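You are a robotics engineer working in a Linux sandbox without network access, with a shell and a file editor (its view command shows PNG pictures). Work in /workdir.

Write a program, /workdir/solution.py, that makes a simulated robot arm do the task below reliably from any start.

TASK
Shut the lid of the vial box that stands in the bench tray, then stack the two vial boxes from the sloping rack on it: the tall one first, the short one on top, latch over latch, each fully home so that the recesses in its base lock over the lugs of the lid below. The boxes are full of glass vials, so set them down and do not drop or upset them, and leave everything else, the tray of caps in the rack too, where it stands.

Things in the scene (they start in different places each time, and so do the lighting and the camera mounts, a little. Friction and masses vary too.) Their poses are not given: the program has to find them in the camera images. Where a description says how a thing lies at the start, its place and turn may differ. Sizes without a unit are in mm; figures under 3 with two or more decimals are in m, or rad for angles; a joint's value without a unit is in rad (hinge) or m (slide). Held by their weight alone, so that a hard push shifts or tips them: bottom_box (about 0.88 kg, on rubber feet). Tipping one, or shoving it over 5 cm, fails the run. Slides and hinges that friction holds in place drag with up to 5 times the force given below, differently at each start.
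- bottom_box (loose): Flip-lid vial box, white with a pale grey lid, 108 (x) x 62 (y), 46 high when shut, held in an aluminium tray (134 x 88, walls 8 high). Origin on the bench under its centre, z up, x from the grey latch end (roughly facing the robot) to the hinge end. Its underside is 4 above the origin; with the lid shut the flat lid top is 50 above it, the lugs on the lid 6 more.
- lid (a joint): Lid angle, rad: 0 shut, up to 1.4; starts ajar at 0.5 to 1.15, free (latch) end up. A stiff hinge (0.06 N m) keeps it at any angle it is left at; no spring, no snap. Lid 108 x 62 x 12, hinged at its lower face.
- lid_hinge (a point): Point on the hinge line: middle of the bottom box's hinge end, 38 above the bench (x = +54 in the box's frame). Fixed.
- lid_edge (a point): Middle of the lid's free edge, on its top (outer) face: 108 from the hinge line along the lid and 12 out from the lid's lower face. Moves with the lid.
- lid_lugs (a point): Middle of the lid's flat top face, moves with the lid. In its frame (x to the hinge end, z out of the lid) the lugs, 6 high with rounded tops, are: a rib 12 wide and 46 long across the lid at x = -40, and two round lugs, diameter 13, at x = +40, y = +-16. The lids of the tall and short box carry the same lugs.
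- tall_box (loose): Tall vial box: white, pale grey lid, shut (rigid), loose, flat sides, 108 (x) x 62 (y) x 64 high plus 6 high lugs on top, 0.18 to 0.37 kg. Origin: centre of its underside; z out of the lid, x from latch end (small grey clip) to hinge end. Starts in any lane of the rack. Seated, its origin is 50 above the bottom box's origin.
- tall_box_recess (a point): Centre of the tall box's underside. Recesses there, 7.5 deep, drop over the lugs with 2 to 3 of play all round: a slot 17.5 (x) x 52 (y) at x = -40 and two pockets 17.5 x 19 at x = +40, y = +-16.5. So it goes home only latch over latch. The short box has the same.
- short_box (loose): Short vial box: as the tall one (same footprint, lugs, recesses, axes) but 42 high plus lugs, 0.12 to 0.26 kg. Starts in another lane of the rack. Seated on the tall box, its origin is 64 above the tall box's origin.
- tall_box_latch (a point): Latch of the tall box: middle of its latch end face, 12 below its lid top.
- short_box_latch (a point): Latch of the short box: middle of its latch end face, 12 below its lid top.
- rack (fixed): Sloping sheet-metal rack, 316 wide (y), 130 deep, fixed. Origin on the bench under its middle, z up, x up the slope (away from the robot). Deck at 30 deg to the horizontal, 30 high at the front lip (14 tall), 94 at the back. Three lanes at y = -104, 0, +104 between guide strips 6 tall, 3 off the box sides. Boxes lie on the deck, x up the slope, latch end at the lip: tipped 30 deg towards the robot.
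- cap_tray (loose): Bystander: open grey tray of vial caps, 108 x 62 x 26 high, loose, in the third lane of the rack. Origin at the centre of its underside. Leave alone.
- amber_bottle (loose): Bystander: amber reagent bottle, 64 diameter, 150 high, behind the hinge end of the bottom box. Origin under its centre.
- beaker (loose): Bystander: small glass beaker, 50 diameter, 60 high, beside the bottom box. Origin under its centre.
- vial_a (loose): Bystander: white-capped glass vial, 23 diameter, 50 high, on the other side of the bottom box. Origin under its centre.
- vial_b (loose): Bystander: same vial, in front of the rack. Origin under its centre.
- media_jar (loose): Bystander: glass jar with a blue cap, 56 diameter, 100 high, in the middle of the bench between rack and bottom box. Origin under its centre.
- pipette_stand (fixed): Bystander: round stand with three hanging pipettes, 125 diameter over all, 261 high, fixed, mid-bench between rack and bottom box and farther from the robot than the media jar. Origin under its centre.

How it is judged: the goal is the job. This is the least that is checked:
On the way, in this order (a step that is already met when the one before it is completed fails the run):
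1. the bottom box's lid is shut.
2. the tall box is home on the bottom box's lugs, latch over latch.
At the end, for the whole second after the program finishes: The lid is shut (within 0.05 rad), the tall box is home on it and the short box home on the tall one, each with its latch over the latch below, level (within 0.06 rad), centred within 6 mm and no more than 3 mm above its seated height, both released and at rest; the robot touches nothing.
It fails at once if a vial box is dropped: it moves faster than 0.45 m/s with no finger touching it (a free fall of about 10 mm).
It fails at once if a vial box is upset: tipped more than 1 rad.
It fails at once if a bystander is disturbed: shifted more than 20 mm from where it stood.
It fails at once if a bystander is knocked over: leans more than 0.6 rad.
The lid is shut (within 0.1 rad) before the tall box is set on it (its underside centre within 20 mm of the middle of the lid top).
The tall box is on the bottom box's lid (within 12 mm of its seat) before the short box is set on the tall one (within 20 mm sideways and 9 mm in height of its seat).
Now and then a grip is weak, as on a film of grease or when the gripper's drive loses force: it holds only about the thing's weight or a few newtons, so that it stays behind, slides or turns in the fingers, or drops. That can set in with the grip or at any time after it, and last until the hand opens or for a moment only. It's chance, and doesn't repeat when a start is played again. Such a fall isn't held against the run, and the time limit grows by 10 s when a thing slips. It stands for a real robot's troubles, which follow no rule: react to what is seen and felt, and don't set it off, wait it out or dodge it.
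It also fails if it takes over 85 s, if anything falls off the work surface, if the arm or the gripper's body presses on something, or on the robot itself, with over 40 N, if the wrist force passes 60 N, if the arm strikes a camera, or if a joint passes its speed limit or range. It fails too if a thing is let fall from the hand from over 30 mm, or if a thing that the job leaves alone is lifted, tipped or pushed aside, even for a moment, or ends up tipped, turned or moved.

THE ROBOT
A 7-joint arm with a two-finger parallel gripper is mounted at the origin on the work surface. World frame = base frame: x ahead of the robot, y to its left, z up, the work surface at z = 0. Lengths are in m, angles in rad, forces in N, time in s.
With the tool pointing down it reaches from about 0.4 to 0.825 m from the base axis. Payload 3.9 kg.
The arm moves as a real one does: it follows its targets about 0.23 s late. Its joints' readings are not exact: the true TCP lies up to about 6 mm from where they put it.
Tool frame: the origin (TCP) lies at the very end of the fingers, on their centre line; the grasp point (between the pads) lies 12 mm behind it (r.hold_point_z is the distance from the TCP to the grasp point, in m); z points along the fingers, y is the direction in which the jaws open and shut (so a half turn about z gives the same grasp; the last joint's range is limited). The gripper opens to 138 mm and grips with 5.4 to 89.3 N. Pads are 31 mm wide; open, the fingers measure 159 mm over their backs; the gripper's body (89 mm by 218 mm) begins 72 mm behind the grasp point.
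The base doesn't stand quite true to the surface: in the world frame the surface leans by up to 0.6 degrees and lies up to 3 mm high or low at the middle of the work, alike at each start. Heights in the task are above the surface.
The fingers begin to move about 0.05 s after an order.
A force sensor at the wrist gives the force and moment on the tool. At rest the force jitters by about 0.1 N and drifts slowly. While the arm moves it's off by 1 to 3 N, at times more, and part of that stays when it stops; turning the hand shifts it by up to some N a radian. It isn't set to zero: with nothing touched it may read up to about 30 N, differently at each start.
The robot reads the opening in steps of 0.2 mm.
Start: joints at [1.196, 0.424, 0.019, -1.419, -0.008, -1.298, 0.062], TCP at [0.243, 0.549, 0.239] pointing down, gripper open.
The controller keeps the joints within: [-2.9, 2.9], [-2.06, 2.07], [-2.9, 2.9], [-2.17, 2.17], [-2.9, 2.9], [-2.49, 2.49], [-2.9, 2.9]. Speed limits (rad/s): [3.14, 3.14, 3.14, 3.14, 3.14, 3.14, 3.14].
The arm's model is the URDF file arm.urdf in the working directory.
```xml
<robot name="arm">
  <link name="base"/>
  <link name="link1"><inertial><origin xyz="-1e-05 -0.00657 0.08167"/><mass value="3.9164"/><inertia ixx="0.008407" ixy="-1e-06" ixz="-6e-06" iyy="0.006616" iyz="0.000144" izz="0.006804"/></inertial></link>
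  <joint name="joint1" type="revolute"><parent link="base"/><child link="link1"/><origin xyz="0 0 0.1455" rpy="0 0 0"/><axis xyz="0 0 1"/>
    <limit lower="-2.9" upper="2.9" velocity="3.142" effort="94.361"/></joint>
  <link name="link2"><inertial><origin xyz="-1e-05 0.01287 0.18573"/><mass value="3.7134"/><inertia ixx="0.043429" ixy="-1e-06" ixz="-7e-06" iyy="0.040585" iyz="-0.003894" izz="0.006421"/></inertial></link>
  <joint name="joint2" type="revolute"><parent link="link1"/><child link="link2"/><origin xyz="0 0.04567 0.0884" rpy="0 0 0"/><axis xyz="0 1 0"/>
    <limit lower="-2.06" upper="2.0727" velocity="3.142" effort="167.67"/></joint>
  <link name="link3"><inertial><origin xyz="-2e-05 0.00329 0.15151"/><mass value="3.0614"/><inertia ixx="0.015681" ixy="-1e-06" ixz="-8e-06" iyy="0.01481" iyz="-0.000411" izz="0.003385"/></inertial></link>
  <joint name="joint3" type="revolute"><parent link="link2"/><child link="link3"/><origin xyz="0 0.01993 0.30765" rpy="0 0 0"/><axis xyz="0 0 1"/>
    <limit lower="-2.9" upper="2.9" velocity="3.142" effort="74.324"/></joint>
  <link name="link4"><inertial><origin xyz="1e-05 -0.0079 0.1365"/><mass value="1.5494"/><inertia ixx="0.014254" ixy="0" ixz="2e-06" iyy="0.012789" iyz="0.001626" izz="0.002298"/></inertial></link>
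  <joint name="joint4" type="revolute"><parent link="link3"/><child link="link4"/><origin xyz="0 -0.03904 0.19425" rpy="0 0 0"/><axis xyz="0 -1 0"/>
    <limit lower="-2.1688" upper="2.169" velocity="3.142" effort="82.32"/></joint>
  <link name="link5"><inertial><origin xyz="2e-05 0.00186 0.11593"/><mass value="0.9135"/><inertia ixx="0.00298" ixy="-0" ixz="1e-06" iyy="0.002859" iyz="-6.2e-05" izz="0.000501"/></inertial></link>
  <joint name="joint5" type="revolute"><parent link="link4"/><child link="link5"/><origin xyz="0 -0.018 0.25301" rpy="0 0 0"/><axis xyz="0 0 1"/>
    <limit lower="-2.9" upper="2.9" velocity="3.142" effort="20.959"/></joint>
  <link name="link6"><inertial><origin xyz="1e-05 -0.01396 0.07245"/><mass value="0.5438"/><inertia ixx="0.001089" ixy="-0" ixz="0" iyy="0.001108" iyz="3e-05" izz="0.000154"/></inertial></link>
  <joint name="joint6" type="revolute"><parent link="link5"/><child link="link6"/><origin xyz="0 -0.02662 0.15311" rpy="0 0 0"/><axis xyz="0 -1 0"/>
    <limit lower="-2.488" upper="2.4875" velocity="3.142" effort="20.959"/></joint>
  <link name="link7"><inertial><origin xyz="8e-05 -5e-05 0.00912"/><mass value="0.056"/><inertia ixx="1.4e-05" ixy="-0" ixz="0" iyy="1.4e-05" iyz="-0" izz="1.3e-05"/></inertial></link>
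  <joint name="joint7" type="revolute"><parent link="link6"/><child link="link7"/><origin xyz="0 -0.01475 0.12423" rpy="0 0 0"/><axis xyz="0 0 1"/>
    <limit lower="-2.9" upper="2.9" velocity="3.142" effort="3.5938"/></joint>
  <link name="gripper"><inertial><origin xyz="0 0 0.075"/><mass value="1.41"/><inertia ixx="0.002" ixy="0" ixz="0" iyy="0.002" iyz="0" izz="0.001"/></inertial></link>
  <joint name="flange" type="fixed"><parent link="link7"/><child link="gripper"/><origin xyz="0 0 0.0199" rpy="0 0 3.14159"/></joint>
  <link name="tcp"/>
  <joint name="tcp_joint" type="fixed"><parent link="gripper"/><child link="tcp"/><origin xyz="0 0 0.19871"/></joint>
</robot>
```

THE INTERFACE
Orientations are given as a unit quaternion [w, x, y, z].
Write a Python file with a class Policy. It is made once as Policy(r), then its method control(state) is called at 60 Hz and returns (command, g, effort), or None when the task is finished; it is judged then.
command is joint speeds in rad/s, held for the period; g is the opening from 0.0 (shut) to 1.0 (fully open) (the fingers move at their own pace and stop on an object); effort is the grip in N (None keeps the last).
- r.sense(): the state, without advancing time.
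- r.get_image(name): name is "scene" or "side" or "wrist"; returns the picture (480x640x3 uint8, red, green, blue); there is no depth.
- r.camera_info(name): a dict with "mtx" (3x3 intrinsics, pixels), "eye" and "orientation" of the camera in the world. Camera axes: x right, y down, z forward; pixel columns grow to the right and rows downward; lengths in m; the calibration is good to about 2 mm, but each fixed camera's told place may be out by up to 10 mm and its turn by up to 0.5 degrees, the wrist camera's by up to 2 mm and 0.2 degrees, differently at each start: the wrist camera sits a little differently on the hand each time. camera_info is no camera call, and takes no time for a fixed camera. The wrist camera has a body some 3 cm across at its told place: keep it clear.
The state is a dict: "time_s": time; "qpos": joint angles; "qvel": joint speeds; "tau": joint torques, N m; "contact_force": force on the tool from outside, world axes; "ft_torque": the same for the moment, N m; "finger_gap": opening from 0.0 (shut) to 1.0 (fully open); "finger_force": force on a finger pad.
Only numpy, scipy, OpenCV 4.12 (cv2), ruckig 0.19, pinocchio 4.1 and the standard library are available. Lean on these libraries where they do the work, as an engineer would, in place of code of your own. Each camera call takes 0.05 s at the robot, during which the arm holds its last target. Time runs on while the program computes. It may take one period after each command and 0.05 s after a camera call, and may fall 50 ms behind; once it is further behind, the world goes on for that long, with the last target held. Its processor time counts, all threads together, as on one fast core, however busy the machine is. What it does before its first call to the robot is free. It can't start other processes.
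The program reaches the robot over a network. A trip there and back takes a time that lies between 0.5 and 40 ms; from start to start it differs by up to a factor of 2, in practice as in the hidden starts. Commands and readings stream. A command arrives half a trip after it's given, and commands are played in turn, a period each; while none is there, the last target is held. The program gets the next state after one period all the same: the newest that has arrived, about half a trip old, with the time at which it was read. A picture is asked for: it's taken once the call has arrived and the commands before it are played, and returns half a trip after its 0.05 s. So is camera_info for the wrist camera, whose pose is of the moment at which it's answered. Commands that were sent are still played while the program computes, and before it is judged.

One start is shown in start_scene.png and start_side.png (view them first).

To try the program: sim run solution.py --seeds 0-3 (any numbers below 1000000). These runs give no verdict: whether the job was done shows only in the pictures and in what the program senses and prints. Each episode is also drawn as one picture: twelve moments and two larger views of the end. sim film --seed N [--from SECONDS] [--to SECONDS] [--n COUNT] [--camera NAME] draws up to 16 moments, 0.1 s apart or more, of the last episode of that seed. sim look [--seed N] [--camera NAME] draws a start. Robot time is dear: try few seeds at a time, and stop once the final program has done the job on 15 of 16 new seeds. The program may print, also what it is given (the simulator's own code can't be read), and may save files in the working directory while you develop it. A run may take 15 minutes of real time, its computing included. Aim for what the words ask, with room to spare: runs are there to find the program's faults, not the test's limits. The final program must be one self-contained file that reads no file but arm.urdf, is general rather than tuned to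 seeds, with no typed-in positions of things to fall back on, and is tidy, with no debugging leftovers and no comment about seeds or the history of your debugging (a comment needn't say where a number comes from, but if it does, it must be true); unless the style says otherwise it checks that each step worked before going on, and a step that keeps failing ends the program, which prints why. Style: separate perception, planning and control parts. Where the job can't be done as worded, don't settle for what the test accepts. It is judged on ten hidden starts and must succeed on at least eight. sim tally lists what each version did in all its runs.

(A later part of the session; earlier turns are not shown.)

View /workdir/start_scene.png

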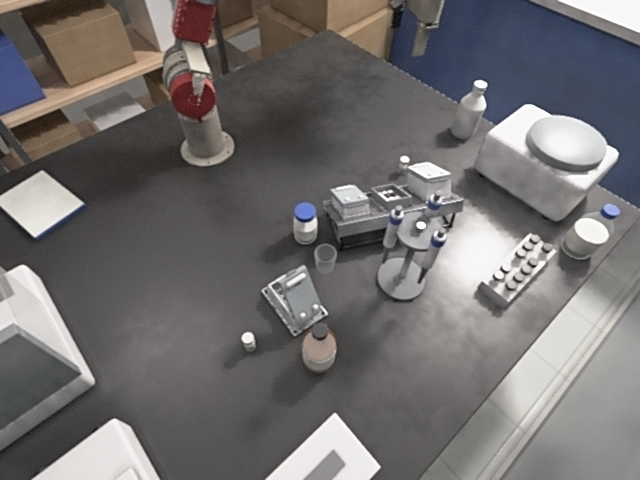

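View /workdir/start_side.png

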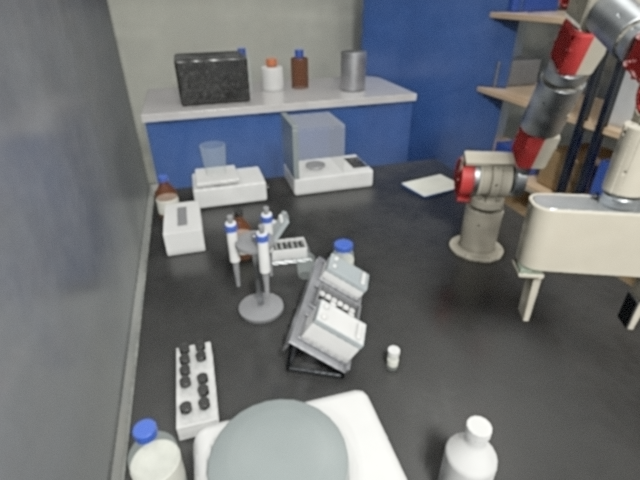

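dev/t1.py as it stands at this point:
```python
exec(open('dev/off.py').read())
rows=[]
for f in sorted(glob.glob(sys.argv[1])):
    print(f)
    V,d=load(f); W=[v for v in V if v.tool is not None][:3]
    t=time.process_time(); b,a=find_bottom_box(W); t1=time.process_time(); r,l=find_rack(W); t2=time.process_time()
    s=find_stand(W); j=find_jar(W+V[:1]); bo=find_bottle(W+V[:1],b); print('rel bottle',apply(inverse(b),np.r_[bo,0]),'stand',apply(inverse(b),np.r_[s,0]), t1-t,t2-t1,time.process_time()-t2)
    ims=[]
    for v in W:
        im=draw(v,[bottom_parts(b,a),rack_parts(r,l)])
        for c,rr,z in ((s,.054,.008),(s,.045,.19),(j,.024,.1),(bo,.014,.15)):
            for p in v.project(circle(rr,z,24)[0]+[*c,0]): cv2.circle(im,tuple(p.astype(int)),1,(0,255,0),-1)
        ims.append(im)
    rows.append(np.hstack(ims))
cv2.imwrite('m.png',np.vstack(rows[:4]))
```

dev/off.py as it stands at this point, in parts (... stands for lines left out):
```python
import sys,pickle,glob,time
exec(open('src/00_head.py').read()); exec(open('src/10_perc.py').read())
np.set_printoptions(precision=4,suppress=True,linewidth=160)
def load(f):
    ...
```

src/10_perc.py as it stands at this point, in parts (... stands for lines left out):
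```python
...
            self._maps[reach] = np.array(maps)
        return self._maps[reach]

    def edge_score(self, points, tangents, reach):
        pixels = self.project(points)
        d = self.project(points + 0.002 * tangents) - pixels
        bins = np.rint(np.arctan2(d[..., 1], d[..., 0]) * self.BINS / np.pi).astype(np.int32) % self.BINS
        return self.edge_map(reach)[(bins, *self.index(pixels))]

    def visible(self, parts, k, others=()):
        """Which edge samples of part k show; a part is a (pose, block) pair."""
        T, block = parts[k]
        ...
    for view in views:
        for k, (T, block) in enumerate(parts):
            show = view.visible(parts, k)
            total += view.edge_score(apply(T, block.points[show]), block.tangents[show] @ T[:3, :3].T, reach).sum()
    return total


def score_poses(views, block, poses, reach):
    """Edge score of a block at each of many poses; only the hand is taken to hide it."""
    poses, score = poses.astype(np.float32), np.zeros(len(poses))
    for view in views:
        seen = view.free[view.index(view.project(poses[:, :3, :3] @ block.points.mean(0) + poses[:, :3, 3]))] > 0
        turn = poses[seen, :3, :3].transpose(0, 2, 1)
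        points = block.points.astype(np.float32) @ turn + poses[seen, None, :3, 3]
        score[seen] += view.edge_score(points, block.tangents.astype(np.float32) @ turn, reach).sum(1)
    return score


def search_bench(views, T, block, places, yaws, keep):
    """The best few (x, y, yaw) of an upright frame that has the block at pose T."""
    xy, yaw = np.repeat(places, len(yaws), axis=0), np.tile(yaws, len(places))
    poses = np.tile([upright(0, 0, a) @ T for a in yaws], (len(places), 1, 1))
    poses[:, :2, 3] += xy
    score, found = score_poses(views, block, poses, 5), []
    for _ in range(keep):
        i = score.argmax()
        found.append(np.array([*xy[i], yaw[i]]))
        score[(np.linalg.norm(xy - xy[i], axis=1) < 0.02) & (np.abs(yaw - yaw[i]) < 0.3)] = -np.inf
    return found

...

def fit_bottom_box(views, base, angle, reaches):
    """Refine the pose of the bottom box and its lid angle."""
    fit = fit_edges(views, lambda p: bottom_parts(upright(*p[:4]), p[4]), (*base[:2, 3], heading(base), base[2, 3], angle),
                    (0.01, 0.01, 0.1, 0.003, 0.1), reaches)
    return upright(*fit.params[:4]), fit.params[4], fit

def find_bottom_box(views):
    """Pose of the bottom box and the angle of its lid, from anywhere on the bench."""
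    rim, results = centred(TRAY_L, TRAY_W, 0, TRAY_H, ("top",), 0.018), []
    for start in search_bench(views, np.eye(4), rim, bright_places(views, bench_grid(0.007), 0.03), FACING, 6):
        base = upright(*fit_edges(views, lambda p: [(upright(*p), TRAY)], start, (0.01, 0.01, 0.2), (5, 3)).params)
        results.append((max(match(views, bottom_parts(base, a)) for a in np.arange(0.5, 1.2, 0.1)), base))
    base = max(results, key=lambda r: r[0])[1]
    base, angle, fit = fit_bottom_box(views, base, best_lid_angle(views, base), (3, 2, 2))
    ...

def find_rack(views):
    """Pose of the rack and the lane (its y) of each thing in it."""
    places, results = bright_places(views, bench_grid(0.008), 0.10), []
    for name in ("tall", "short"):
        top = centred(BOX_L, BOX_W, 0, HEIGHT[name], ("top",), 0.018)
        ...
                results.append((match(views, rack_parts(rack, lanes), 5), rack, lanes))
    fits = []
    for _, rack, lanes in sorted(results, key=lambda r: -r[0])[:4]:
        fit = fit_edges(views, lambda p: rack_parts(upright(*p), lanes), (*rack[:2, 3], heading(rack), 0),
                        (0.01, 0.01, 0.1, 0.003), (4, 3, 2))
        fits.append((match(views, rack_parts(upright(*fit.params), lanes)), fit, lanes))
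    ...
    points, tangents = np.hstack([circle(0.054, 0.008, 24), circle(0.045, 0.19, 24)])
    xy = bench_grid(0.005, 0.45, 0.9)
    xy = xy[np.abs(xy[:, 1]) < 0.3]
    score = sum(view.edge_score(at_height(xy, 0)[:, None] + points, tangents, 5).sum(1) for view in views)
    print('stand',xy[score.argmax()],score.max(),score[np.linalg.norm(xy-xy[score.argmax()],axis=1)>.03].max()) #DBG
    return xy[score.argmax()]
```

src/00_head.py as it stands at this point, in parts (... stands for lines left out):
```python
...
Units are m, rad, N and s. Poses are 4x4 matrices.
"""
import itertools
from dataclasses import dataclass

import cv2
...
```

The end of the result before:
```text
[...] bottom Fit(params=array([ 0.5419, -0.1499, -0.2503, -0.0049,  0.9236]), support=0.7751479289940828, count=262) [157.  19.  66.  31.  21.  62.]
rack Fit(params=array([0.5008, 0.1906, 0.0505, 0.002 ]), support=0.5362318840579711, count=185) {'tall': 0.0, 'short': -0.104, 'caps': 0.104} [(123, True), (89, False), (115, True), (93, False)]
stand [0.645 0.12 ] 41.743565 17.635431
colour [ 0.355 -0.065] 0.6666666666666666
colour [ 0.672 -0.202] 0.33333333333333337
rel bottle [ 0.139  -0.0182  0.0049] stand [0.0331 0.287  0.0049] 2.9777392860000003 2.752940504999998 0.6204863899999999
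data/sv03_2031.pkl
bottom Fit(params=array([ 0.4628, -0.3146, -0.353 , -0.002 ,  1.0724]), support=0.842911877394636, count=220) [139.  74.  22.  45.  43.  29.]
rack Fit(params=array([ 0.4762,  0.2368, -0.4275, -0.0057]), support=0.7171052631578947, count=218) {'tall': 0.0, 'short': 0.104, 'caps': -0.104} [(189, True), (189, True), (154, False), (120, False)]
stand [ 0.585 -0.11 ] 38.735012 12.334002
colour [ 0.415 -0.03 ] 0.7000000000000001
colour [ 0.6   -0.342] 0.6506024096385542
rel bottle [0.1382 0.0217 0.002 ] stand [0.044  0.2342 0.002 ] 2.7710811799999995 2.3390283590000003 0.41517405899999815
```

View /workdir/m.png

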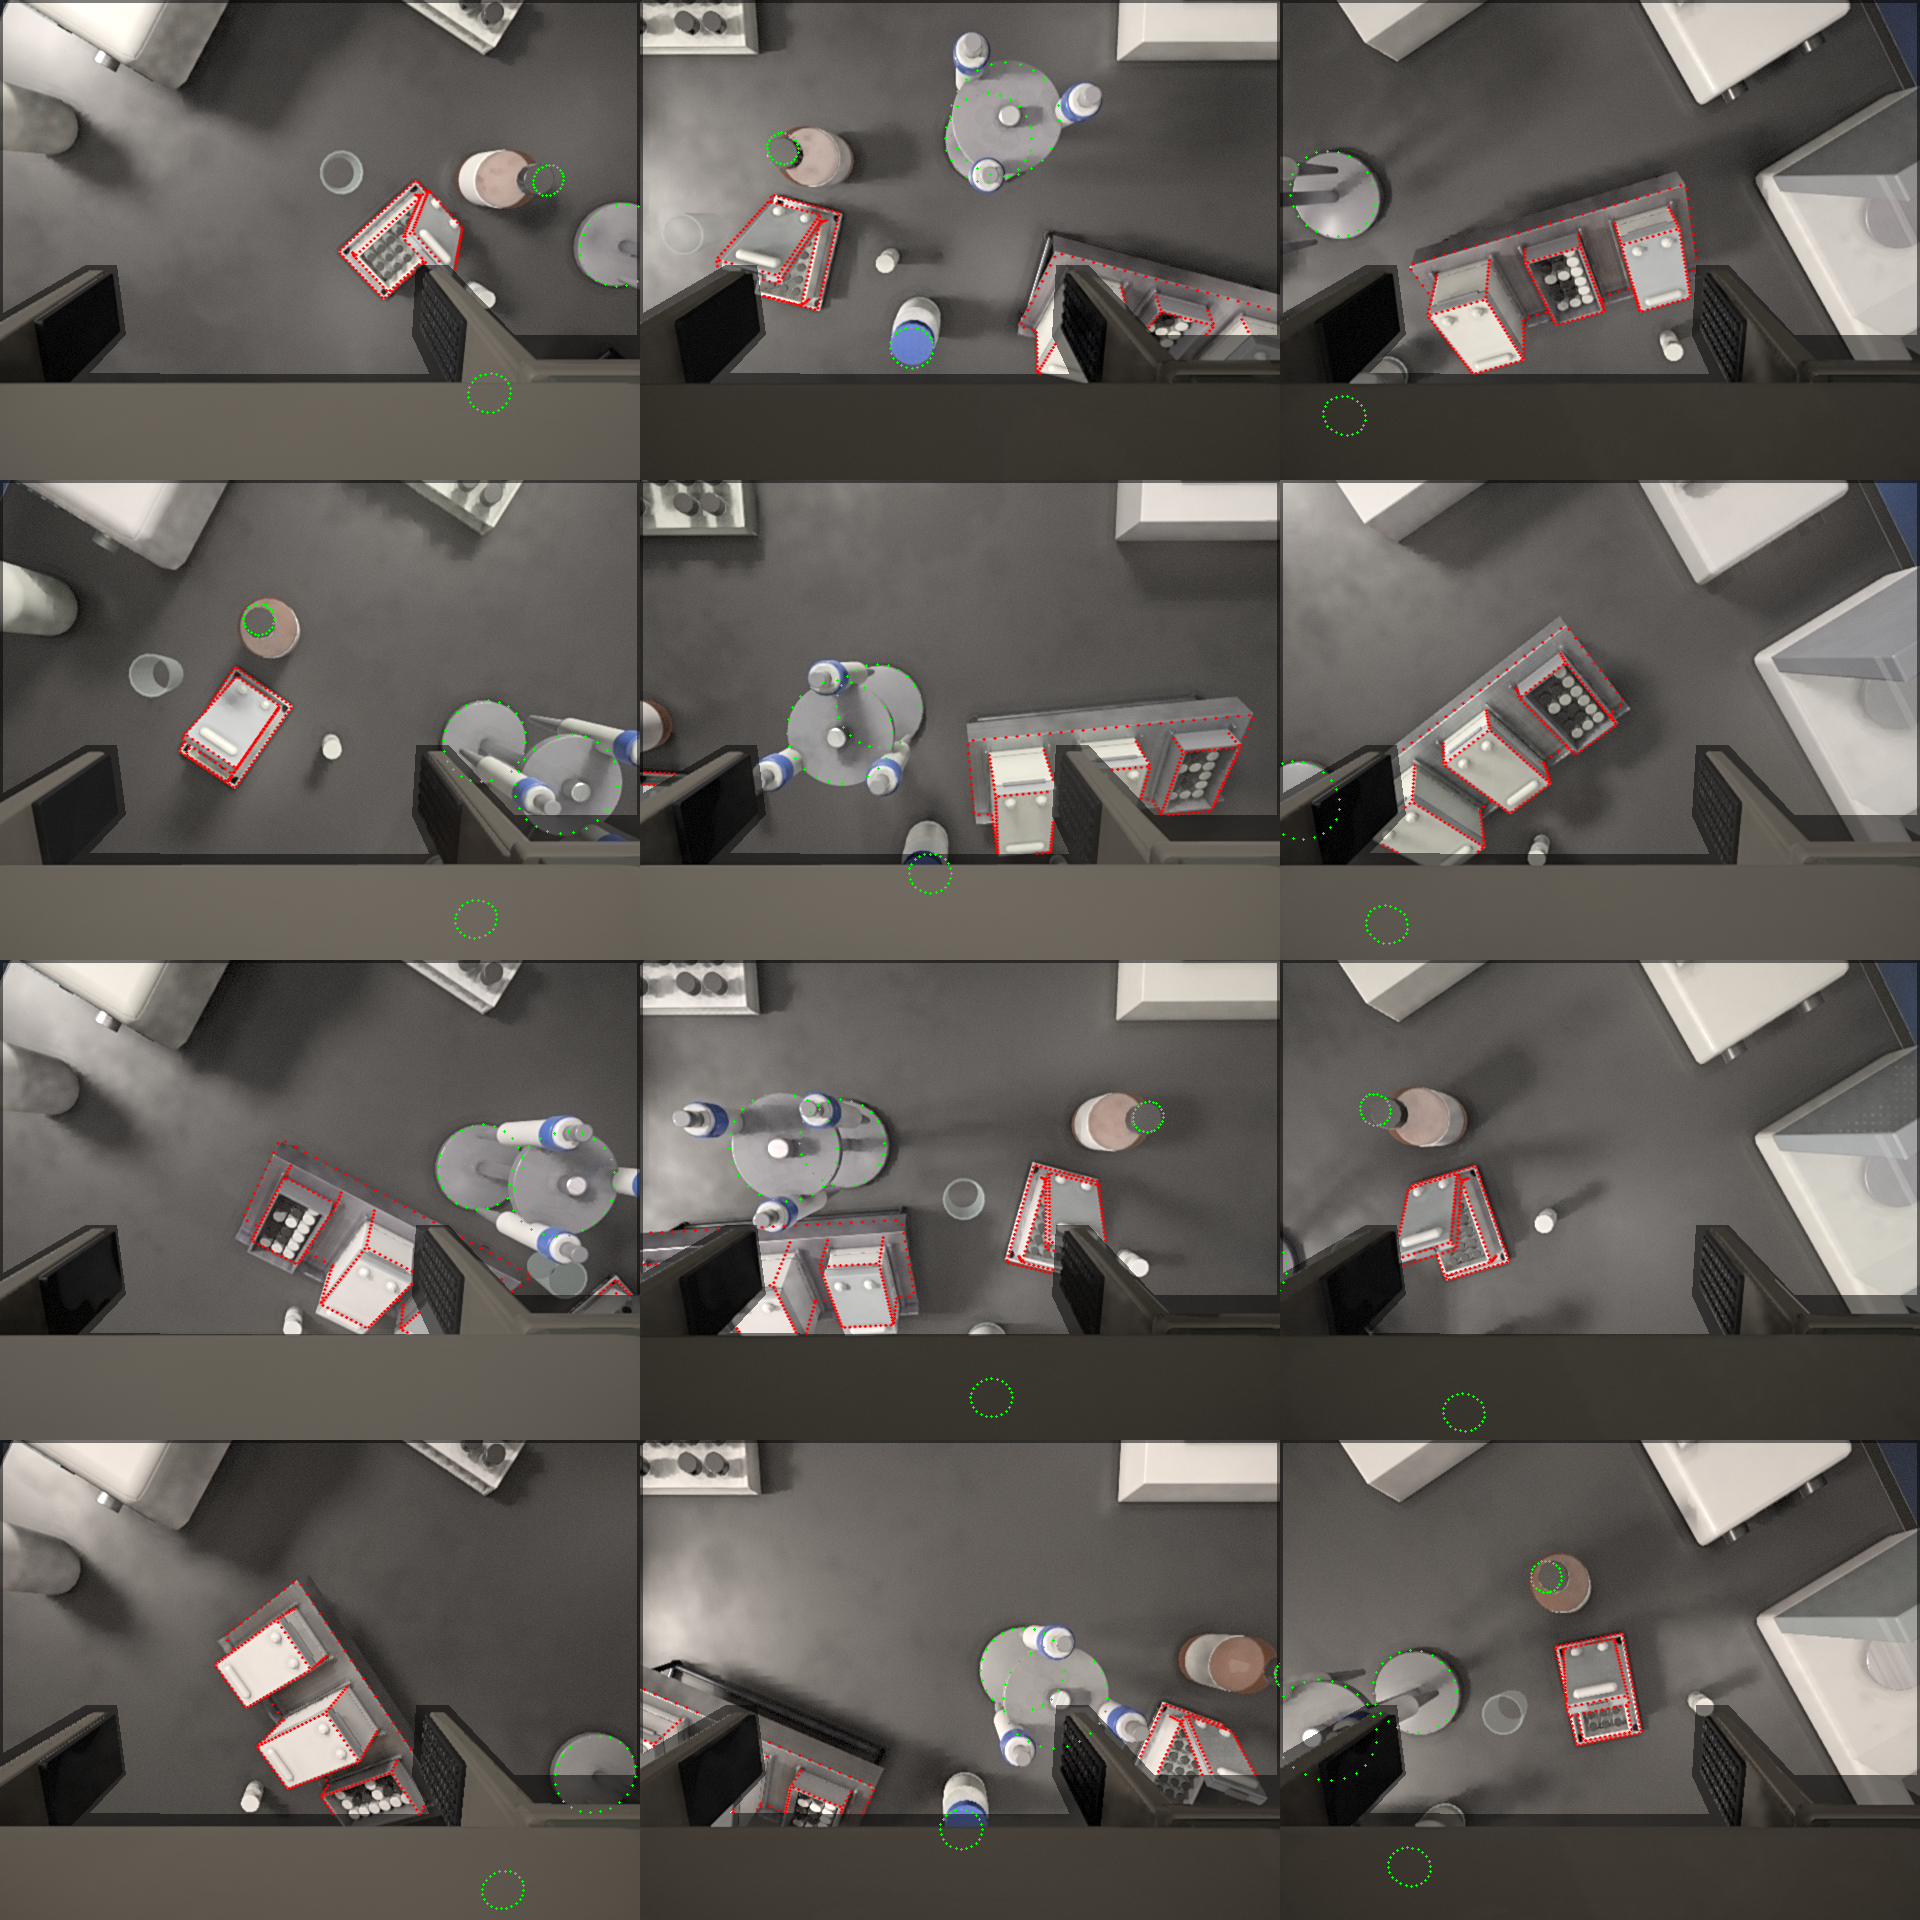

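```bash
cd /workdir; python3 - <<'E'
p=open('src/10_perc.py').read()
a=p.index('    def edge_score('); b=p.index('    def visible(')
p=p[:a]+'''    def edge_score(self, poses, points, tangents, reach):
        """For each pose, the sum of the edge map over the points placed at that pose."""
        count = len(points)
        ends = np.column_stack([np.vstack([points, points + 0.002 * tangents]), np.ones(2 * count)])
        rows = (self.mtx @ self.to_camera[:3] @ poses).astype(np.float32)
        u, v, depth = (rows[:, i] @ ends.T.astype(np.float32) for i in range(3))
        u, v = u / depth, v / depth
        angle = np.arctan2(v[:, count:] - v[:, :count], u[:, count:] - u[:, :count])
        bins = (angle * (self.BINS / np.pi) + (self.BINS + 0.5)).astype(np.int32) % self.BINS
        h, w = self.grey.shape
        column = np.clip(u[:, :count] + 0.5, 0, w - 1).astype(np.int32)
        row = np.clip(v[:, :count] + 0.5, 0, h - 1).astype(np.int32)
        return self.edge_map(reach).take((bins * h + row) * w + column).sum(1)

'''+p[b:]
p=p.replace("view.edge_score(apply(T, block.points[show]), block.tangents[show] @ T[:3, :3].T, reach).sum()","view.edge_score(T[None], block.points[show], block.tangents[show], reach)[0]")
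a=p.index('def score_poses('); b=p.index('def search_bench(')
p=p[:a]+'''def score_poses(views, block, poses, reach):
    """Edge score of a block at each of many poses; only the hand is taken to hide it."""
    score = np.zeros(len(poses))
    centres = poses[:, :3] @ np.append(block.points.mean(0), 1)
    for view in views:
        seen = np.flatnonzero(np.abs(view.project(centres) - view.mtx[:2, 2]).max(1) < view.mtx[0, 2])
        for chunk in np.array_split(seen, len(seen) // 2000 + 1):
            score[chunk] += view.edge_score(poses[chunk], block.points, block.tangents, reach)
    return score


def placed(xy, T):
    """Copies of pose T, shifted to each of the points xy."""
    poses = np.tile(T, (len(xy), 1, 1))
    poses[:, :2, 3] += xy
    return poses


'''+p[b:]
p=p.replace('''    xy, yaw = np.repeat(places, len(yaws), axis=0), np.tile(yaws, len(places))
    poses = np.tile([upright(0, 0, a) @ T for a in yaws], (len(places), 1, 1))
    poses[:, :2, 3] += xy
    score, found = score_poses(views, block, poses, 5), []
''','''    xy, yaw = np.tile(places, (len(yaws), 1)), np.repeat(yaws, len(places))
    score = np.concatenate([score_poses(views, block, placed(places, upright(0, 0, a) @ T), 5) for a in yaws])
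    found = []
''')
p=p.replace("(np.linalg.norm(xy - xy[i], axis=1) < 0.02) &","(np.hypot(*(xy - xy[i]).T) < 0.02) &")
p=p.replace("view.edge_score(at_height(xy, 0)[:, None] + points, tangents, 5).sum(1)","view.edge_score(placed(xy, np.eye(4)), points, tangents, 5)")
a=p.index('    places, results = bright_places(views, bench_grid(0.008)'); b=p.index('    fits = []')
p=p[:a]+'''    places, results = bright_places(views, bench_grid(0.008, far=0.75), 0.10), []
    tops = {name: centred(BOX_L, BOX_W, 0, HEIGHT[name], ("top",), 0.018) for name in ("tall", "short", "caps")}
    nearby = np.array([upright(*p) for p in itertools.product(np.arange(-0.02, 0.021, 0.004), (-0.004, 0, 0.004),
                                                              np.arange(-0.09, 0.091, 0.03))])
    for name in ("tall", "short"):
        for start in search_bench(views, lane_pose(np.eye(4), 0), tops[name], places, FACING, 3):
            for own_lane in LANES:
                racks = upright(*start) @ nearby @ shift(y=-own_lane)
                deck = score_poses(views, DECK_SHEET, racks @ DECK, 5)
                for order in itertools.permutations(LANES):
                    lanes = dict(zip(tops, order))
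                    if lanes[name] == own_lane:
                        score = 0.5 * deck + sum(score_poses(views, tops[n], lane_pose(racks, y), 5) for n, y in lanes.items())
                        results.append((score.max(), racks[score.argmax()], lanes))
'''+p[b:]
p=p.replace("[:4]:\n        fit = fit_edges","[:3]:\n        fit = fit_edges")
p=p.replace("bright_places(views, bench_grid(0.007), 0.03), FACING, 6)","bright_places(views, bench_grid(0.007, far=0.75), 0.03), FACING, 5)").replace("np.arange(0.5, 1.2, 0.1))","np.arange(0.55, 1.2, 0.14))")
open('src/10_perc.py','w').write(p)
E
OMP_NUM_THREADS=1 OPENBLAS_NUM_THREADS=1 python3 dev/t1.py 'data/sv*';  python3 -m cProfile -s tottime dev/t1.py 'data/sv*' | grep -A16 'function calls'
```

```bash
cd /workdir; cat > src/20_plan.py <<'E'
# ------------------------------------------------------------------------------------------------
# Planning
# ------------------------------------------------------------------------------------------------
class Kinematics:
    MARGIN = 0.04                                  # kept from the joint limits
    WEIGHTS = np.array([1, 1, 0.02, 1, 1, 1, 1])   # the elbow is swung only a little

    def __init__(self):
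        self.model = pin.buildModelFromUrdf("arm.urdf")
        self.data = self.model.createData()
        self.tcp = self.model.getFrameId("tcp")

    def forward(self, q):
        pin.framesForwardKinematics(self.model, self.data, q)
        return self.data.oMf[self.tcp].homogeneous.copy()

    def solve(self, T, q):
        """Joint angles near q that put the tool at T, or None."""
        for _ in range(40):
            now = self.forward(q)
            error = np.concatenate([T[:3, 3] - now[:3, 3], pin.log3(T[:3, :3] @ now[:3, :3].T)])
            if np.abs(error).max() < 1e-5:
                inside = np.minimum(q - self.model.lowerPositionLimit, self.model.upperPositionLimit - q)
                return q if inside.min() > self.MARGIN else None
            J = pin.computeFrameJacobian(self.model, self.data, q, self.tcp, pin.LOCAL_WORLD_ALIGNED)
            step = self.WEIGHTS * (J.T @ np.linalg.solve((J * self.WEIGHTS) @ J.T + 1e-6 * np.eye(6), error))
            q = q + step * min(1, 0.3 / np.abs(step).max())
        return None

    def follow(self, poses, q):
        """Joint angles along a path of poses that starts at q, or None."""
        path = [q]
        for T in poses[1:]:
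            path.append(self.solve(T, path[-1]))
            if path[-1] is None:
                return None
        return np.array(path)


def path_through(waypoints, rounding=0.0):
    """Evenly spaced poses through the waypoints, corners rounded over the given length; and the path's length."""
    waypoints = np.array(waypoints)
    turns = Rotation.from_matrix(waypoints[:, :3, :3])
    legs = np.hypot(np.linalg.norm(np.diff(waypoints[:, :3, 3], axis=0), axis=1),
                    0.15 * (turns[:-1].inv() * turns[1:]).magnitude())
    knots = np.concatenate([[0], np.cumsum(legs + 1e-6)])
    s = np.linspace(0, knots[-1], int(knots[-1] / 0.01) + 4)
    quats = Slerp(knots, turns)(s).as_quat()
    quats[1:] *= np.cumprod(np.sign((quats[1:] * quats[:-1]).sum(1)))[:, None]
    samples = np.column_stack([np.interp(s, knots, waypoints[:, i, 3]) for i in range(3)] + [quats])
    half = min(int(rounding / s[1] / 2), (len(s) - 1) // 2)
    if half:
        padded = np.pad(samples, ((2 * half, 2 * half), (0, 0)), "reflect", reflect_type="odd")
        for _ in range(2):
            padded = uniform_filter1d(padded, 2 * half + 1, axis=0)
        samples = padded[2 * half:-2 * half]
    poses = np.tile(np.eye(4), (len(s), 1, 1))
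    poses[:, :3, :3], poses[:, :3, 3] = Rotation.from_quat(samples[:, 3:]).as_matrix(), samples[:, :3]
    return poses, knots[-1]


def timed(joints, length, speed, accel):
    """Joint targets, one per period, along a joint path with limited speed, acceleration and jerk."""
    spline = CubicSpline(np.linspace(0, length, len(joints)), joints)
    steepest = np.abs(np.diff(joints, axis=0)).max() * (len(joints) - 1) / length + 1e-6
    request, profile = ruckig.InputParameter(1), ruckig.Trajectory(1)
    request.current_position, request.target_position = [0.0], [length]
    request.max_velocity, request.max_acceleration = [min(speed, 1.6 / steepest)], [min(accel, 4 / steepest)]
    request.max_jerk = [3.5 * request.max_acceleration[0]]
    ruckig.Ruckig(1).calculate(request, profile)
    times = np.minimum(np.arange(DT, profile.duration + DT, DT), profile.duration)
    return spline([profile.at_time(t)[0][0] for t in times])


def grid_points(xs, ys, zs):
    return np.array(list(itertools.product(xs, ys, zs)))


def hand_cloud(camera):
    """Points on the hand and on the wrist camera's body, in the tool frame."""
    body = grid_points((-0.045, 0, 0.045), np.linspace(-0.109, 0.109, 9), (-0.083, -0.115, -0.15, -0.185))
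    fingers = grid_points((-0.016, 0.016), (-0.057, 0, 0.057), (0, -0.04))
    wrist = np.vstack([circle(0.045, z, 8)[0] for z in (-0.22, -0.27)])
    return np.vstack([body, fingers, wrist, camera[:3, 3] + grid_points(*[(-0.017, 0.017)] * 3)])


def box_cloud(name):
    return grid_points(np.linspace(-BOX_L / 2, BOX_L / 2, 5), (-BOX_W / 2, 0, BOX_W / 2), (0, HEIGHT[name]))


def grip_frame(name, lean):
    """Tool pose in the frame of a box that is held across its middle, the hand leaning to the hinge end."""
    return shift(z={"tall": 0.036, "short": 0.028}[name]) @ pitch(lean) @ FLIP @ shift(z=HOLD_DEPTH)


@dataclass
class World:
    """What is known of the scene."""
    base: np.ndarray
    lid_angle: float
    rack: np.ndarray
    boxes: dict       # name -> pose of the things that are not in the hand
    stand: np.ndarray
    jar: np.ndarray
    bottle: np.ndarray

    def posts(self):
        """Round things as (place, radius, height)."""
        return [(self.stand, STAND_R, STAND_H), (self.jar, 0.028, 0.1),
                (self.bottle, 0.032, 0.115), (self.bottle, 0.018, 0.15)]

    def blocks(self, without=None):
        things = [(T, BOX[name]) for name, T in self.boxes.items() if name != without]
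        return things + bottom_parts(self.base, self.lid_angle)[1:] + [(self.rack @ DECK, DECK_SHEET)]

    def clearances(self, poses, cloud, blocks=()):
        """For each tool pose, how far the cloud stays from the round things and from the given blocks."""
        points = cloud @ poses[:, :3, :3].transpose(0, 2, 1) + poses[:, None, :3, 3]
        gaps = [block.distance(apply(inverse(T), points)) for T, block in blocks]
        for place, radius, height in self.posts():
            gaps.append(np.maximum(np.linalg.norm(points[..., :2] - place, axis=-1) - radius, points[..., 2] - height))
        return np.min(gaps, axis=(0, 2))


class Planner:
    ROOM = 0.025       # wanted between the hand or its load and anything else
    LOW_THINGS = 0.06  # the beaker and the vials are passed over, wherever they stand

    def __init__(self, kinematics, camera):
        self.kin, self.hand = kinematics, hand_cloud(camera)

    def reachable(self, T):
        return self.kin.solve(T, np.array([bearing(T), 0.4, 0, -1.6, 0, -1.2, 0])) is not None

    def choose_grip(self, world, name, seat):
        """The grip that the arm can reach and that leaves room both at the box and at its seat.

        In the near lanes the arm cannot tip the hand as far back as the rack slopes, so the hand holds
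        the box at a lean, which also lets the wrist camera see past it to the box below."""
        box, options = world.boxes[name], []
        for lean in np.radians((20, 17, 23, 14, 26, 11, 29, 8, 32, 4, 0)):
            grip = grip_frame(name, lean)
            poses = np.array([box @ grip, hover_over(box @ grip), shift(z=LIFT) @ box @ grip,
                              seat @ grip, seat @ STAGING @ grip, hover_over(seat @ grip)])
            if all(self.reachable(T) for T in poses):
                options.append((min(world.clearances(poses, self.hand).min(), self.ROOM), grip))
                print('  lean',round(np.degrees(lean)),world.clearances(poses, self.hand).round(3)) #DBG
                if options[-1][0] >= self.ROOM:
                    break
        room, grip = max(options, key=lambda o: o[0], default=(-1, None))
        if room < 0:
            raise Failure(f"no grip on the {name} box is both within reach and clear of the things around")
        return grip

    def best_route(self, world, routes, q, cloud):
        """The first route with room to spare, or else the roomiest; near its ends it may be as tight as they are."""
        tight = []
        for waypoints in routes:
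            poses, length = path_through(waypoints, 0.05)
            gaps = world.clearances(poses, cloud, world.blocks())
            s = np.linspace(0, length, len(poses))
            wanted = np.minimum(self.ROOM, np.minimum(gaps[0] - 0.004 + 0.05 * s, gaps[-1] - 0.004 + 0.05 * s[::-1]))
            shortfall = (wanted - gaps).max()
            if shortfall <= 0 and (joints := self.kin.follow(poses, q)) is not None:
                print('  route',len(tight),round(length,2),gaps.min().round(3),np.array(waypoints)[len(waypoints)//2][:3,3]) #DBG
                return joints, length
            if shortfall > 0 and gaps.min() > 0.003:
                tight.append((shortfall, poses, length))
        for _, poses, length in sorted(tight, key=lambda t: t[0]):
            if (joints := self.kin.follow(poses, q)) is not None:
                print('  TIGHT route',_) #DBG
                return joints, length
        raise Failure("no free path was found")

    def travel(self, world, q, goal):
        """A path for the empty hand: across at the least height that is free."""
        start = self.kin.forward(q)

        def routes():
            for z, inward in itertools.product((0.12, 0.16, 0.2, 0.25, 0.3, 0.33), (0, 0.06, 0.12)):
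                ends = [shift(z=max(0, z - T[2, 3])) @ T for T in (start, goal)]
                middle = path_through(ends)[0]
                middle = middle[len(middle) // 2]
                middle = shift(*-inward * middle[:2, 3] / np.linalg.norm(middle[:2, 3])) @ middle
                yield [start, ends[0], middle, ends[1], goal]
        return self.best_route(world, routes(), q, self.hand)

    def carry(self, world, q, name, grip, goal):
        """A path that keeps a held box level and as low as the things on the bench allow, not over tall ones."""
        start = self.kin.forward(q) @ inverse(grip)
        cloud = np.vstack([self.hand, apply(inverse(grip), box_cloud(name))])

        def routes():
            for z, radius in itertools.product(self.LOW_THINGS + np.array([0.025, 0.07, 0.12, 0.18, 0.24]),
                                               (0.44, 0.4, 0.36, 0.32, 0.28, 0.48)):
                out = upright(*start[:2, 3], heading(start), max(z, start[2, 3] - 0.005)) @ shift(-0.07)
                into = shift(z=max(0, z - goal[2, 3])) @ goal @ shift(-0.05)
                arc = [upright(radius * np.cos(a), radius * np.sin(a), (1 - u) * heading(out) + u * heading(into), z)
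                       for u in (0.15, 0.33, 0.5, 0.67, 0.85) for a in [(1 - u) * bearing(out) + u * bearing(into)]]
                yield [T @ grip for T in (start, out, *arc, into, goal)]
        return self.best_route(world, routes(), q, cloud)


LIFT = 0.04                          # straight up, out of the lane
STAGING = shift(-0.035, 0, 0.028)    # from its seat to where a held box lets the camera see the lid below


def hover_over(tool):
    return shift(z=0.075) @ tool


def survey_pose(angle):
    """Above the tallest thing on the bench, the wrist camera looking down on the working ring."""
    return upright(0, 0, angle) @ shift(0.5, 0, 0.36) @ pitch(-0.12) @ FLIP


def lid_push_pose(base, angle):
    """Upright shut fingers, the near edge of their tips on the lid between the rib and the round lugs."""
    touch = apply(lid_pose(base, angle), np.array([-0.08, 0, LID_T]))
    return upright(*touch[:2], heading(base), touch[2]) @ shift(PAD_W / 2) @ FLIP


E
cat > src/30_ctrl.py <<'E'
# ------------------------------------------------------------------------------------------------
# Control
# ------------------------------------------------------------------------------------------------
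class Arm:
    """Streams joint targets. Its moves are generators that yield once per control period."""

    def __init__(self, robot):
        self.robot, self.kin = robot, Kinematics()
        self.state = robot.sense()
        self.target = np.array(self.state["qpos"], float)
        self.opening, self.effort = 1.0, 20.0
        self.forces = deque([np.array(self.state["contact_force"])], maxlen=12)
        self.mount = inverse(self.tool()) @ self.camera_pose(robot.camera_info("wrist"))

    @staticmethod
    def camera_pose(info):
        return pose(info["eye"], Rotation.from_quat(np.roll(info["orientation"], -1)).as_rotvec())

    def update(self, state):
        self.state = state
        self.forces.append(np.array(state["contact_force"]))

    def tool(self):
        return self.kin.forward(np.array(self.state["qpos"], float))

    def aim(self):
        return self.kin.forward(self.target)

    def gap(self):
        return self.state["finger_gap"] * OPENING

    def force(self, periods):
        return np.mean(list(self.forces)[-periods:], axis=0)

    def look(self, name="wrist"):
        image, info = self.robot.get_image(name), self.robot.camera_info(name)
        camera = self.camera_pose(info)
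        if name != "wrist":
            return View(image, np.array(info["mtx"]), camera)
        return View(image, np.array(info["mtx"]), camera, camera @ inverse(self.mount), self.state["finger_gap"])

    def wait(self, seconds):
        for _ in range(round(seconds / DT)):
            yield

    def settle(self):
        """Wait for the arm, which lags its targets, to come to rest."""
        yield from self.wait(0.25)
        trail = deque(maxlen=7)
        for _ in range(60):
            trail.append(self.tool()[:3, 3])
            if len(trail) == trail.maxlen and np.ptp(trail, axis=0).max() < 0.0003:
                return
            yield

    def play(self, joints, length, speed, accel, stop=None):
        """Follow a joint path; returns whether stop() cut it short."""
        for self.target in timed(joints, length, speed, accel):
            yield
            if stop and stop():
                return True
        return False

    def move(self, waypoints, speed=0.25, accel=0.8, rounding=0.0, stop=None):
        poses, length = path_through([self.aim(), *waypoints], rounding)
        joints = self.kin.follow(poses, self.target)
        if joints is None:
            raise Failure("a pose is out of the arm's reach")
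        return (yield from self.play(joints, length, speed, accel, stop))

    def move_exactly(self, goal, speed=0.1):
        """From rest to the goal, allowing for the offset by which the arm now misses its target."""
        yield from self.move([goal @ inverse(self.tool()) @ self.aim()], speed, 0.4)
        yield from self.settle()

    def press_down(self, depth, speed, limit):
        """From rest, go down until the upward force rises by limit; returns whether it did."""
        zero = self.force(12)
        lag = self.aim()[2, 3] - self.tool()[2, 3]

        def pressed():
            return self.force(3)[2] - zero[2] > limit
        touched = yield from self.move([shift(z=-depth) @ self.aim()], speed, 0.2, stop=pressed)
        for _ in range(0 if touched else 20):
            yield
            if touched := pressed():
                break
        if touched:
            relief = self.tool()[2, 3] + lag - self.aim()[2, 3]
            yield from self.move([shift(z=relief) @ self.aim()], 0.1, 3.0)
        print('  press',touched,self.force(3)-zero) #DBG
        return touched

    def set_fingers(self, gap, effort=None):
        """Move the fingers and wait until they stand still."""
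        self.opening, self.effort = gap / OPENING, effort or self.effort
        yield from self.wait(0.15)
        trail = deque(maxlen=8)
        for _ in range(90):
            trail.append(self.gap())
            if len(trail) == trail.maxlen and np.ptp(trail) < 0.0003:
                return
            yield


E
sed -i 's/^from dataclasses import dataclass/from collections import deque\nfrom dataclasses import dataclass/' src/00_head.py
cat > src/40_task.py <<'E'
# ------------------------------------------------------------------------------------------------
# Task
# ------------------------------------------------------------------------------------------------
class Policy:
    def __init__(self, r):
        self.arm = Arm(r)
        self.planner = Planner(self.arm.kin, self.arm.mount)
        self.world = None
        self.steps = self.run()

    def control(self, state):
        arm = self.arm
        arm.update(state)
        before = arm.target
        try:
            next(self.steps)
        except StopIteration:
            return None
        except Failure as reason:
            print(f"Stopped: {reason}.")
            return None
        return (arm.target - before) / DT, arm.opening, arm.effort

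    def say(self, text):
        print(f"{self.arm.state['time_s']:5.1f} s  {text}")

    def run(self):
        yield from self.survey()
        yield from self.shut_lid()
        for name, below in (("tall", "bottom"), ("short", "tall")):
            yield from self.stack(name, below)
        yield from self.arm.settle()

    def survey(self):
        arm, views = self.arm, []
        scene = arm.look("scene")
        arm.opening = 0.0
        for angle in (0.5, 0.0, -0.5):
            yield from arm.move([survey_pose(angle)], 0.6, 1.5)
            yield from arm.settle()
            views.append(arm.look())
        self.say('surveyed')
        base, angle = find_bottom_box(views)
        rack, lanes = find_rack(views)
        self.world = World(base, angle, rack, {name: lane_pose(rack, y) for name, y in lanes.items()},
                           find_stand(views), find_jar([*views, scene]), find_bottle([*views, scene], base))
        yield

    def travel(self, goal):
        yield from self.arm.play(*self.planner.travel(self.world, self.arm.target, goal), 0.45, 1.0)
        yield from self.arm.settle()

    def shut_lid(self):
        arm, world = self.arm, self.world
        self.say('lid')
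        start = world.lid_angle + 0.2
        yield from self.travel(shift(z=0.05) @ lid_push_pose(world.base, start))
        world.base, world.lid_angle, fit = fit_bottom_box([arm.look()], world.base, world.lid_angle, (6, 4, 3, 2))
        self.say(fit)
        yield from arm.move([lid_push_pose(world.base, a) for a in np.linspace(start, 0.12, 12)], 0.08, 0.3, 0.02)
        yield from arm.settle()
        yield from arm.press_down(0.02, 0.01, 10)
        self.say(f'touch {arm.tool()[2,3]-world.base[2,3]}')
        yield from arm.move([world.base @ shift(-0.02, 0, 0.13) @ FLIP])
        yield from arm.settle()
        world.base, world.lid_angle, fit = fit_bottom_box([arm.look()], world.base, 0, (6, 4, 3, 2))
        self.say(fit)

    def stack(self, name, below):
        arm, world = self.arm, self.world
        lower = world.base @ shift(z=0.004) if below == "bottom" else world.boxes[below]
        seat = lower @ shift(z=HEIGHT[below])
        grip = self.planner.choose_grip(world, name, seat)
        arm.opening = 0.094 / OPENING
        yield from self.travel(hover_over(world.boxes[name] @ grip))
        box, fit = fit_box([arm.look()], name, world.boxes[name], (0.005, 0.005, 0.005, 0.01, 0.01, 0.03))
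        self.say(f'hover {fit}')
        yield from arm.move_exactly(box @ grip, 0.15)
        yield from arm.set_fingers(0, 50)
        del world.boxes[name]
        view = arm.look()
        held, fit = fit_box([view], name, view.tool @ inverse(grip), (0.005, 0.003, 0.005, 0.01, 0.05, 0.01))
        self.say(f'gripped {arm.gap()} {fit}')
        yield from arm.move([shift(z=LIFT) @ arm.aim()], 0.1, 0.4)
        yield from arm.settle()
        view = arm.look()
        held, fit = fit_box([view], name, view.tool @ inverse(grip), (0.005, 0.003, 0.005, 0.01, 0.05, 0.01))
        self.say(f'lifted {arm.gap()} {fit}')
        grip = inverse(held) @ view.tool
        yield from arm.play(*self.planner.carry(world, arm.target, name, grip, seat @ STAGING), 0.3, 0.6)
        yield from arm.settle()
        for step in (shift(z=0.012), shift(z=0.009)):
            view = arm.look()
            held, fit = fit_box([view], name, view.tool @ inverse(grip), (0.005, 0.003, 0.005, 0.01, 0.05, 0.01))
            self.say(f'held {fit}')
            grip = inverse(held) @ view.tool
            lower, fit = fit_box([view], below, lower, (0.005, 0.005, 0.003, 0.005, 0.005, 0.03), others=[(held, BOX[name])])
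            self.say(f'lower {fit} rel {difference(lower @ shift(z=HEIGHT[below]), held)}')
            seat = lower @ shift(z=HEIGHT[below])
            yield from arm.move_exactly(seat @ step @ grip)
        arm.look()
        yield from arm.press_down(0.015, 0.008, 6)
        self.say(f'pressed {difference(seat, arm.tool() @ inverse(grip))}')
        yield from arm.settle()
        arm.look()
        yield from arm.set_fingers(0.094)
        yield from arm.move([hover_over(arm.aim())])
        yield from arm.settle()
        view = arm.look()
        world.boxes[name], fit = fit_box([view], name, seat, (0.005, 0.005, 0.003, 0.005, 0.005, 0.03))
        self.say(f'placed {fit}')
E
cat > dev/hook.py <<'E'


# ---- dev hook
import pickle, os, time as _t
np.set_printoptions(precision=4,suppress=True,linewidth=200)
_S,_L=[],[]
_look=Arm.look
def look(self,name="wrist"):
    v=_look(self,name); _S.append(dict(name=name,im=v.image,K=v.mtx,T=v.camera,gap=self.state['finger_gap'],t=self.state['time_s'])); return v
Arm.look=look
_F=[]
_fe=fit_edges
def fit_edges(views,model,start,sigma,reaches=(6,4,3,2,2),others=()):
    f=_fe(views,model,start,sigma,reaches,others)
    if len(views)==1: _F.append((len(_S)-1,[(T,b.lo,b.hi) for T,b in model(f.params)],[(T,b.lo,b.hi) for T,b in model(np.array(start,float))]))
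    return f
_c=Policy.control
def control(self,st):
    try: out=_c(self,st)
    except Exception:
        import traceback; print(traceback.format_exc()); out=None
    _L.append((dict(st),self.arm.target.copy()))
    if out is None or (st['time_s']>83.5 and not hasattr(self,'sv')):
        self.sv=1
        tag=f"{int(_t.time())%100000}_{os.getpid()}"
        pickle.dump(dict(shots=_S,log=_L,mount=self.arm.mount,fits=_F),open(f'data/r{tag}.pkl','wb')); print('saved r'+tag)
    return out
Policy.control=control
E
cat > build.sh <<'E'
cat src/*.py > dev/dbg.py; cat dev/hook.py >> dev/dbg.py; cat src/*.py | grep -v '#DBG' > solution.py
E
sh build.sh; sim run dev/dbg.py --seeds 1
```

```text
data/sv00_2032.pkl
bottom Fit(params=array([ 0.5542,  0.1821, -0.2695, -0.0015,  1.0552]), support=0.7947214076246334, count=271) [161.  77.  24.  37.  53.]
rack Fit(params=array([ 0.4762, -0.2724, -0.2643, -0.0031]), support=0.7589041095890411, count=277) {'tall': 0.104, 'short': -0.104, 'caps': 0.0} [(224, True), (224, True), (178, False)]
stand [ 0.7   -0.065] 36.846436 15.887085
colour [0.465 0.025] 0.8
colour [0.68  0.134] 0.3095238095238095
rel bottle [ 0.1341 -0.0129  0.0015] stand [ 0.2063 -0.1994  0.0015] 1.185173735 0.718829479 0.3251354489999998
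data/sv01_2030.pkl
bottom Fit(params=array([ 0.4354,  0.362 , -0.0629, -0.0021,  0.9311]), support=0.9365853658536586, count=192) [ 83. 101.  53.  62.  45.]
rack Fit(params=array([ 0.5206, -0.1991,  0.0926, -0.0042]), support=0.7175925925925926, count=310) {'tall': 0.104, 'short': 0.0, 'caps': -0.104} [(241, True), (241, True), (167, False)]
stand [0.59  0.075] 38.091236 17.221186
colour [0.41  0.005] 0.6666666666666666
colour [0.572 0.382] 0.7166666666666667
rel bottle [0.1351 0.0285 0.0021] stand [ 0.1724 -0.2767  0.0021] 0.7831971740000001 0.6805407250000002 0.2947374920000003
data/sv02_2035.pkl
bottom Fit(params=array([ 0.5457, -0.1501, -0.2236, -0.0032,  0.8098]), support=0.6608187134502924, count=226) [160.  70.  17.  82.  64.]
rack Fit(params=array([ 0.4851,  0.19  ,  0.0691, -0.0063]), support=0.7155425219941349, count=244) {'tall': 0.0, 'short': -0.104, 'caps': 0.104} [(207, True), (207, True), (158, False)]
stand [0.645 0.12 ] 41.743565 17.635431
colour [ 0.355 -0.065] 0.6666666666666666
colour [ 0.672 -0.202] 0.33333333333333337
rel bottle [ 0.1346 -0.0226  0.0032] stand [0.0369 0.2854 0.0032] 1.1676718599999996 0.9096389190000007 0.20441537099999962
data/sv03_2031.pkl
bottom Fit(params=array([ 0.4627, -0.3146, -0.3532, -0.0021,  1.0726]), support=0.8467432950191571, count=221) [148.  73.  44.  23.  36.]
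rack Fit(params=array([ 0.4762,  0.2368, -0.4274, -0.0056]), support=0.7138157894736842, count=217) {'tall': 0.0, 'short': 0.104, 'caps': -0.104} [(189, True), (188, True), (154, False)]
stand [ 0.585 -0.11 ] 38.735012 12.334002
colour [ 0.415 -0.03 ] 0.7000000000000001
colour [ 0.6   -0.342] 0.6506024096385542
rel bottle [0.1383 0.0217 0.0021] stand [0.0439 0.2342 0.0021] 0.7799118030000001 0.6868002799999999 0.19163466999999912
         1227815 function calls (1210562 primitive calls) in 10.838 seconds

   Ordered by: internal time

   ncalls  tottime  percall  cumtime  percall filename:lineno(function)
     4690    2.701    0.001    5.330    0.001 <string>:104(edge_score)
     4690    0.593    0.000    0.593    0.000 {method 'take' of 'numpy.ndarray' objects}
    23869    0.524    0.000    0.524    0.000 {method 'reduce' of 'numpy.ufunc' objects}
     4690    0.445    0.000    1.043    0.000 <string>:87(edge_map)
    21684    0.421    0.000    0.421    0.000 <string>:68(apply)
      464    0.365    0.001    0.365    0.001 {blur}
      732    0.351    0.000    4.857    0.007 <string>:198(score_poses)
    18760    0.336    0.000    0.365    0.000 <string>:109(<genexpr>)
     5588    0.316    0.000    0.574    0.000 <string>:78(project)
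     4800    0.234    0.000    0.350    0.000 <string>:24(hides)
        1    0.224    0.224    0.224    0.224 {imwrite}
   101/97    0.218    0.002    0.227    0.002 {built-in method _imp.create_dynamic}
```

```text
seed 1: ran (53.4 s, 0.75 s of it while the program computed)
  peaks (forces smoothed over 0.04 s; joint_speed as a share of its limit): {'wrist_N': 17.67, 'joint_speed': 0.41}
  printed:
      7.5 s  surveyed
    bottom Fit(params=array([ 0.4327,  0.3644, -0.0672, -0.0049,  0.9257]), support=0.9122807017543859, count=260) [ 48. 156.  52.  44.  46.]
    rack Fit(params=array([ 0.5219, -0.1963,  0.0984, -0.0049]), support=0.7105691056910569, count=437) {'tall': 0.104, 'short': 0.0, 'caps': -0.104} [(362, True), (362, True), (268, True)]
    stand [0.59  0.075] 53.548717 21.087978
    colour [0.405 0.015] 0.625
    colour [0.568 0.386] 0.6333333333333333
      8.2 s  lid
      route 0 0.64 0.038 [0.4586 0.0608 0.2602]
     10.9 s  Fit(params=array([ 0.4342,  0.3642, -0.063 , -0.0056,  0.8669]), support=0.9787234042553191, count=92)
      press True [-5.1407 -2.9518 15.6311]
     15.2 s  touch 0.050772230356674476
     16.7 s  Fit(params=array([ 0.4341,  0.3643, -0.0648, -0.0063,  0.0152]), support=0.9808917197452229, count=154)
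      lean 20 [0.041 0.041 0.041 0.034 0.066 0.056]
      route 1 0.48 0.02 [0.3934 0.1137 0.1354]
     19.7 s  hover Fit(params=array([-0.0004, -0.0009,  0.0011,  0.0044,  0.0073,  0.0002]), support=0.9050632911392406, count=143)
     21.7 s  gripped 0.06210401221107719 Fit(params=array([-0.0013,  0.0008, -0.0003, -0.0013,  0.0043,  0.0006]), support=0.8539325842696629, count=76)
     23.1 s  lifted 0.06210401221107719 Fit(params=array([-0.0014,  0.0006, -0.0006, -0.0049,  0.0027,  0.0027]), support=0.8202247191011236, count=73)
      route 2 0.71 0.025 [0.3411 0.1057 0.1553]
     28.0 s  held Fit(params=array([ 0.0002, -0.0013,  0.0013, -0.0091,  0.015 ,  0.0046]), support=0.7865168539325843, count=70)
     28.0 s  lower Fit(params=array([ 0.    ,  0.0001, -0.0006, -0.0017,  0.0052, -0.0046]), support=0.8350515463917526, count=81) rel (array([-0.0308, -0.0073,  0.0298]), array([-0.0138,  0.0065,  0.0003]))
     29.4 s  held Fit(params=array([-0.0005,  0.0011, -0.0014,  0.0046, -0.0045, -0.0015]), support=0.797752808988764, count=71)
     29.4 s  lower Fit(params=array([-0.0001, -0.0005, -0.0011,  0.001 ,  0.001 ,  0.0084]), support=0.6944444444444444, count=50) rel (array([-0.0003,  0.0012,  0.0119]), array([ 0.0039, -0.0053, -0.0114]))
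      press True [ 0.7554  0.5281 10.135 ]
     31.8 s  pressed (array([0.0017, 0.0011, 0.003 ]), array([ 0.0051,  0.001 , -0.0098]))
     34.1 s  placed Fit(params=array([ 0.0019,  0.0017,  0.0038,  0.0026,  0.0081, -0.0031]), support=0.896551724137931, count=156)
      lean 20 [0.085 0.113 0.086 0.044 0.078 0.089]
      route 2 0.63 0.03 [0.3462 0.0638 0.1423]
     37.2 s  hover Fit(params=array([-0.0007, -0.001 ,  0.0012,  0.0014,  0.003 , -0.001 ]), support=0.93125, count=149)
     39.2 s  gripped 0.06210401221107719 Fit(params=array([-0.0019,  0.0006, -0.0002, -0.    ,  0.0027, -0.    ]), support=0.9382716049382716, count=76)
     40.7 s  lifted 0.06210401221107719 Fit(params=array([-0.0018,  0.0008, -0.0004,  0.0007,  0.0005, -0.0022]), support=0.9382716049382716, count=76)
      route 5 0.82 0.025 [0.3115 0.0618 0.1472]
     45.1 s  held Fit(params=array([ 0.    , -0.    , -0.0002,  0.0016, -0.0049, -0.0009]), support=0.9259259259259259, count=75)
     45.1 s  lower Fit(params=array([ 0.0013,  0.0009,  0.0002,  0.0052,  0.0055, -0.0064]), support=0.6717557251908397, count=88) rel (array([-0.0298, -0.0089,  0.0277]), array([-0.0104, -0.0152, -0.0101]))
     47.3 s  held Fit(params=array([-0.0001,  0.0001, -0.    ,  0.0017,  0.0016, -0.0013]), support=0.8888888888888888, count=72)
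     47.3 s  lower Fit(params=array([-0.0037,  0.0011, -0.0113,  0.0007,  0.0063, -0.0412]), support=0.48863636363636365, count=43) rel (array([0.0001, 0.0018, 0.0234]), array([ 0.0015, -0.0029,  0.046 ]))
      press True [-0.2854 -0.1747  8.8218]
     49.3 s  pressed (array([0.0015, 0.0007, 0.0108]), array([ 0.0016, -0.0028, -0.0037]))
     51.6 s  placed Fit(params=array([ 0.0057,  0.0013,  0.0104,  0.0008, -0.0022,  0.0107]), support=0.80625, count=129)
    saved r17094_5871
seed 1 drawn, picture: /workdir/pics/film_6_1.png
1 run
```

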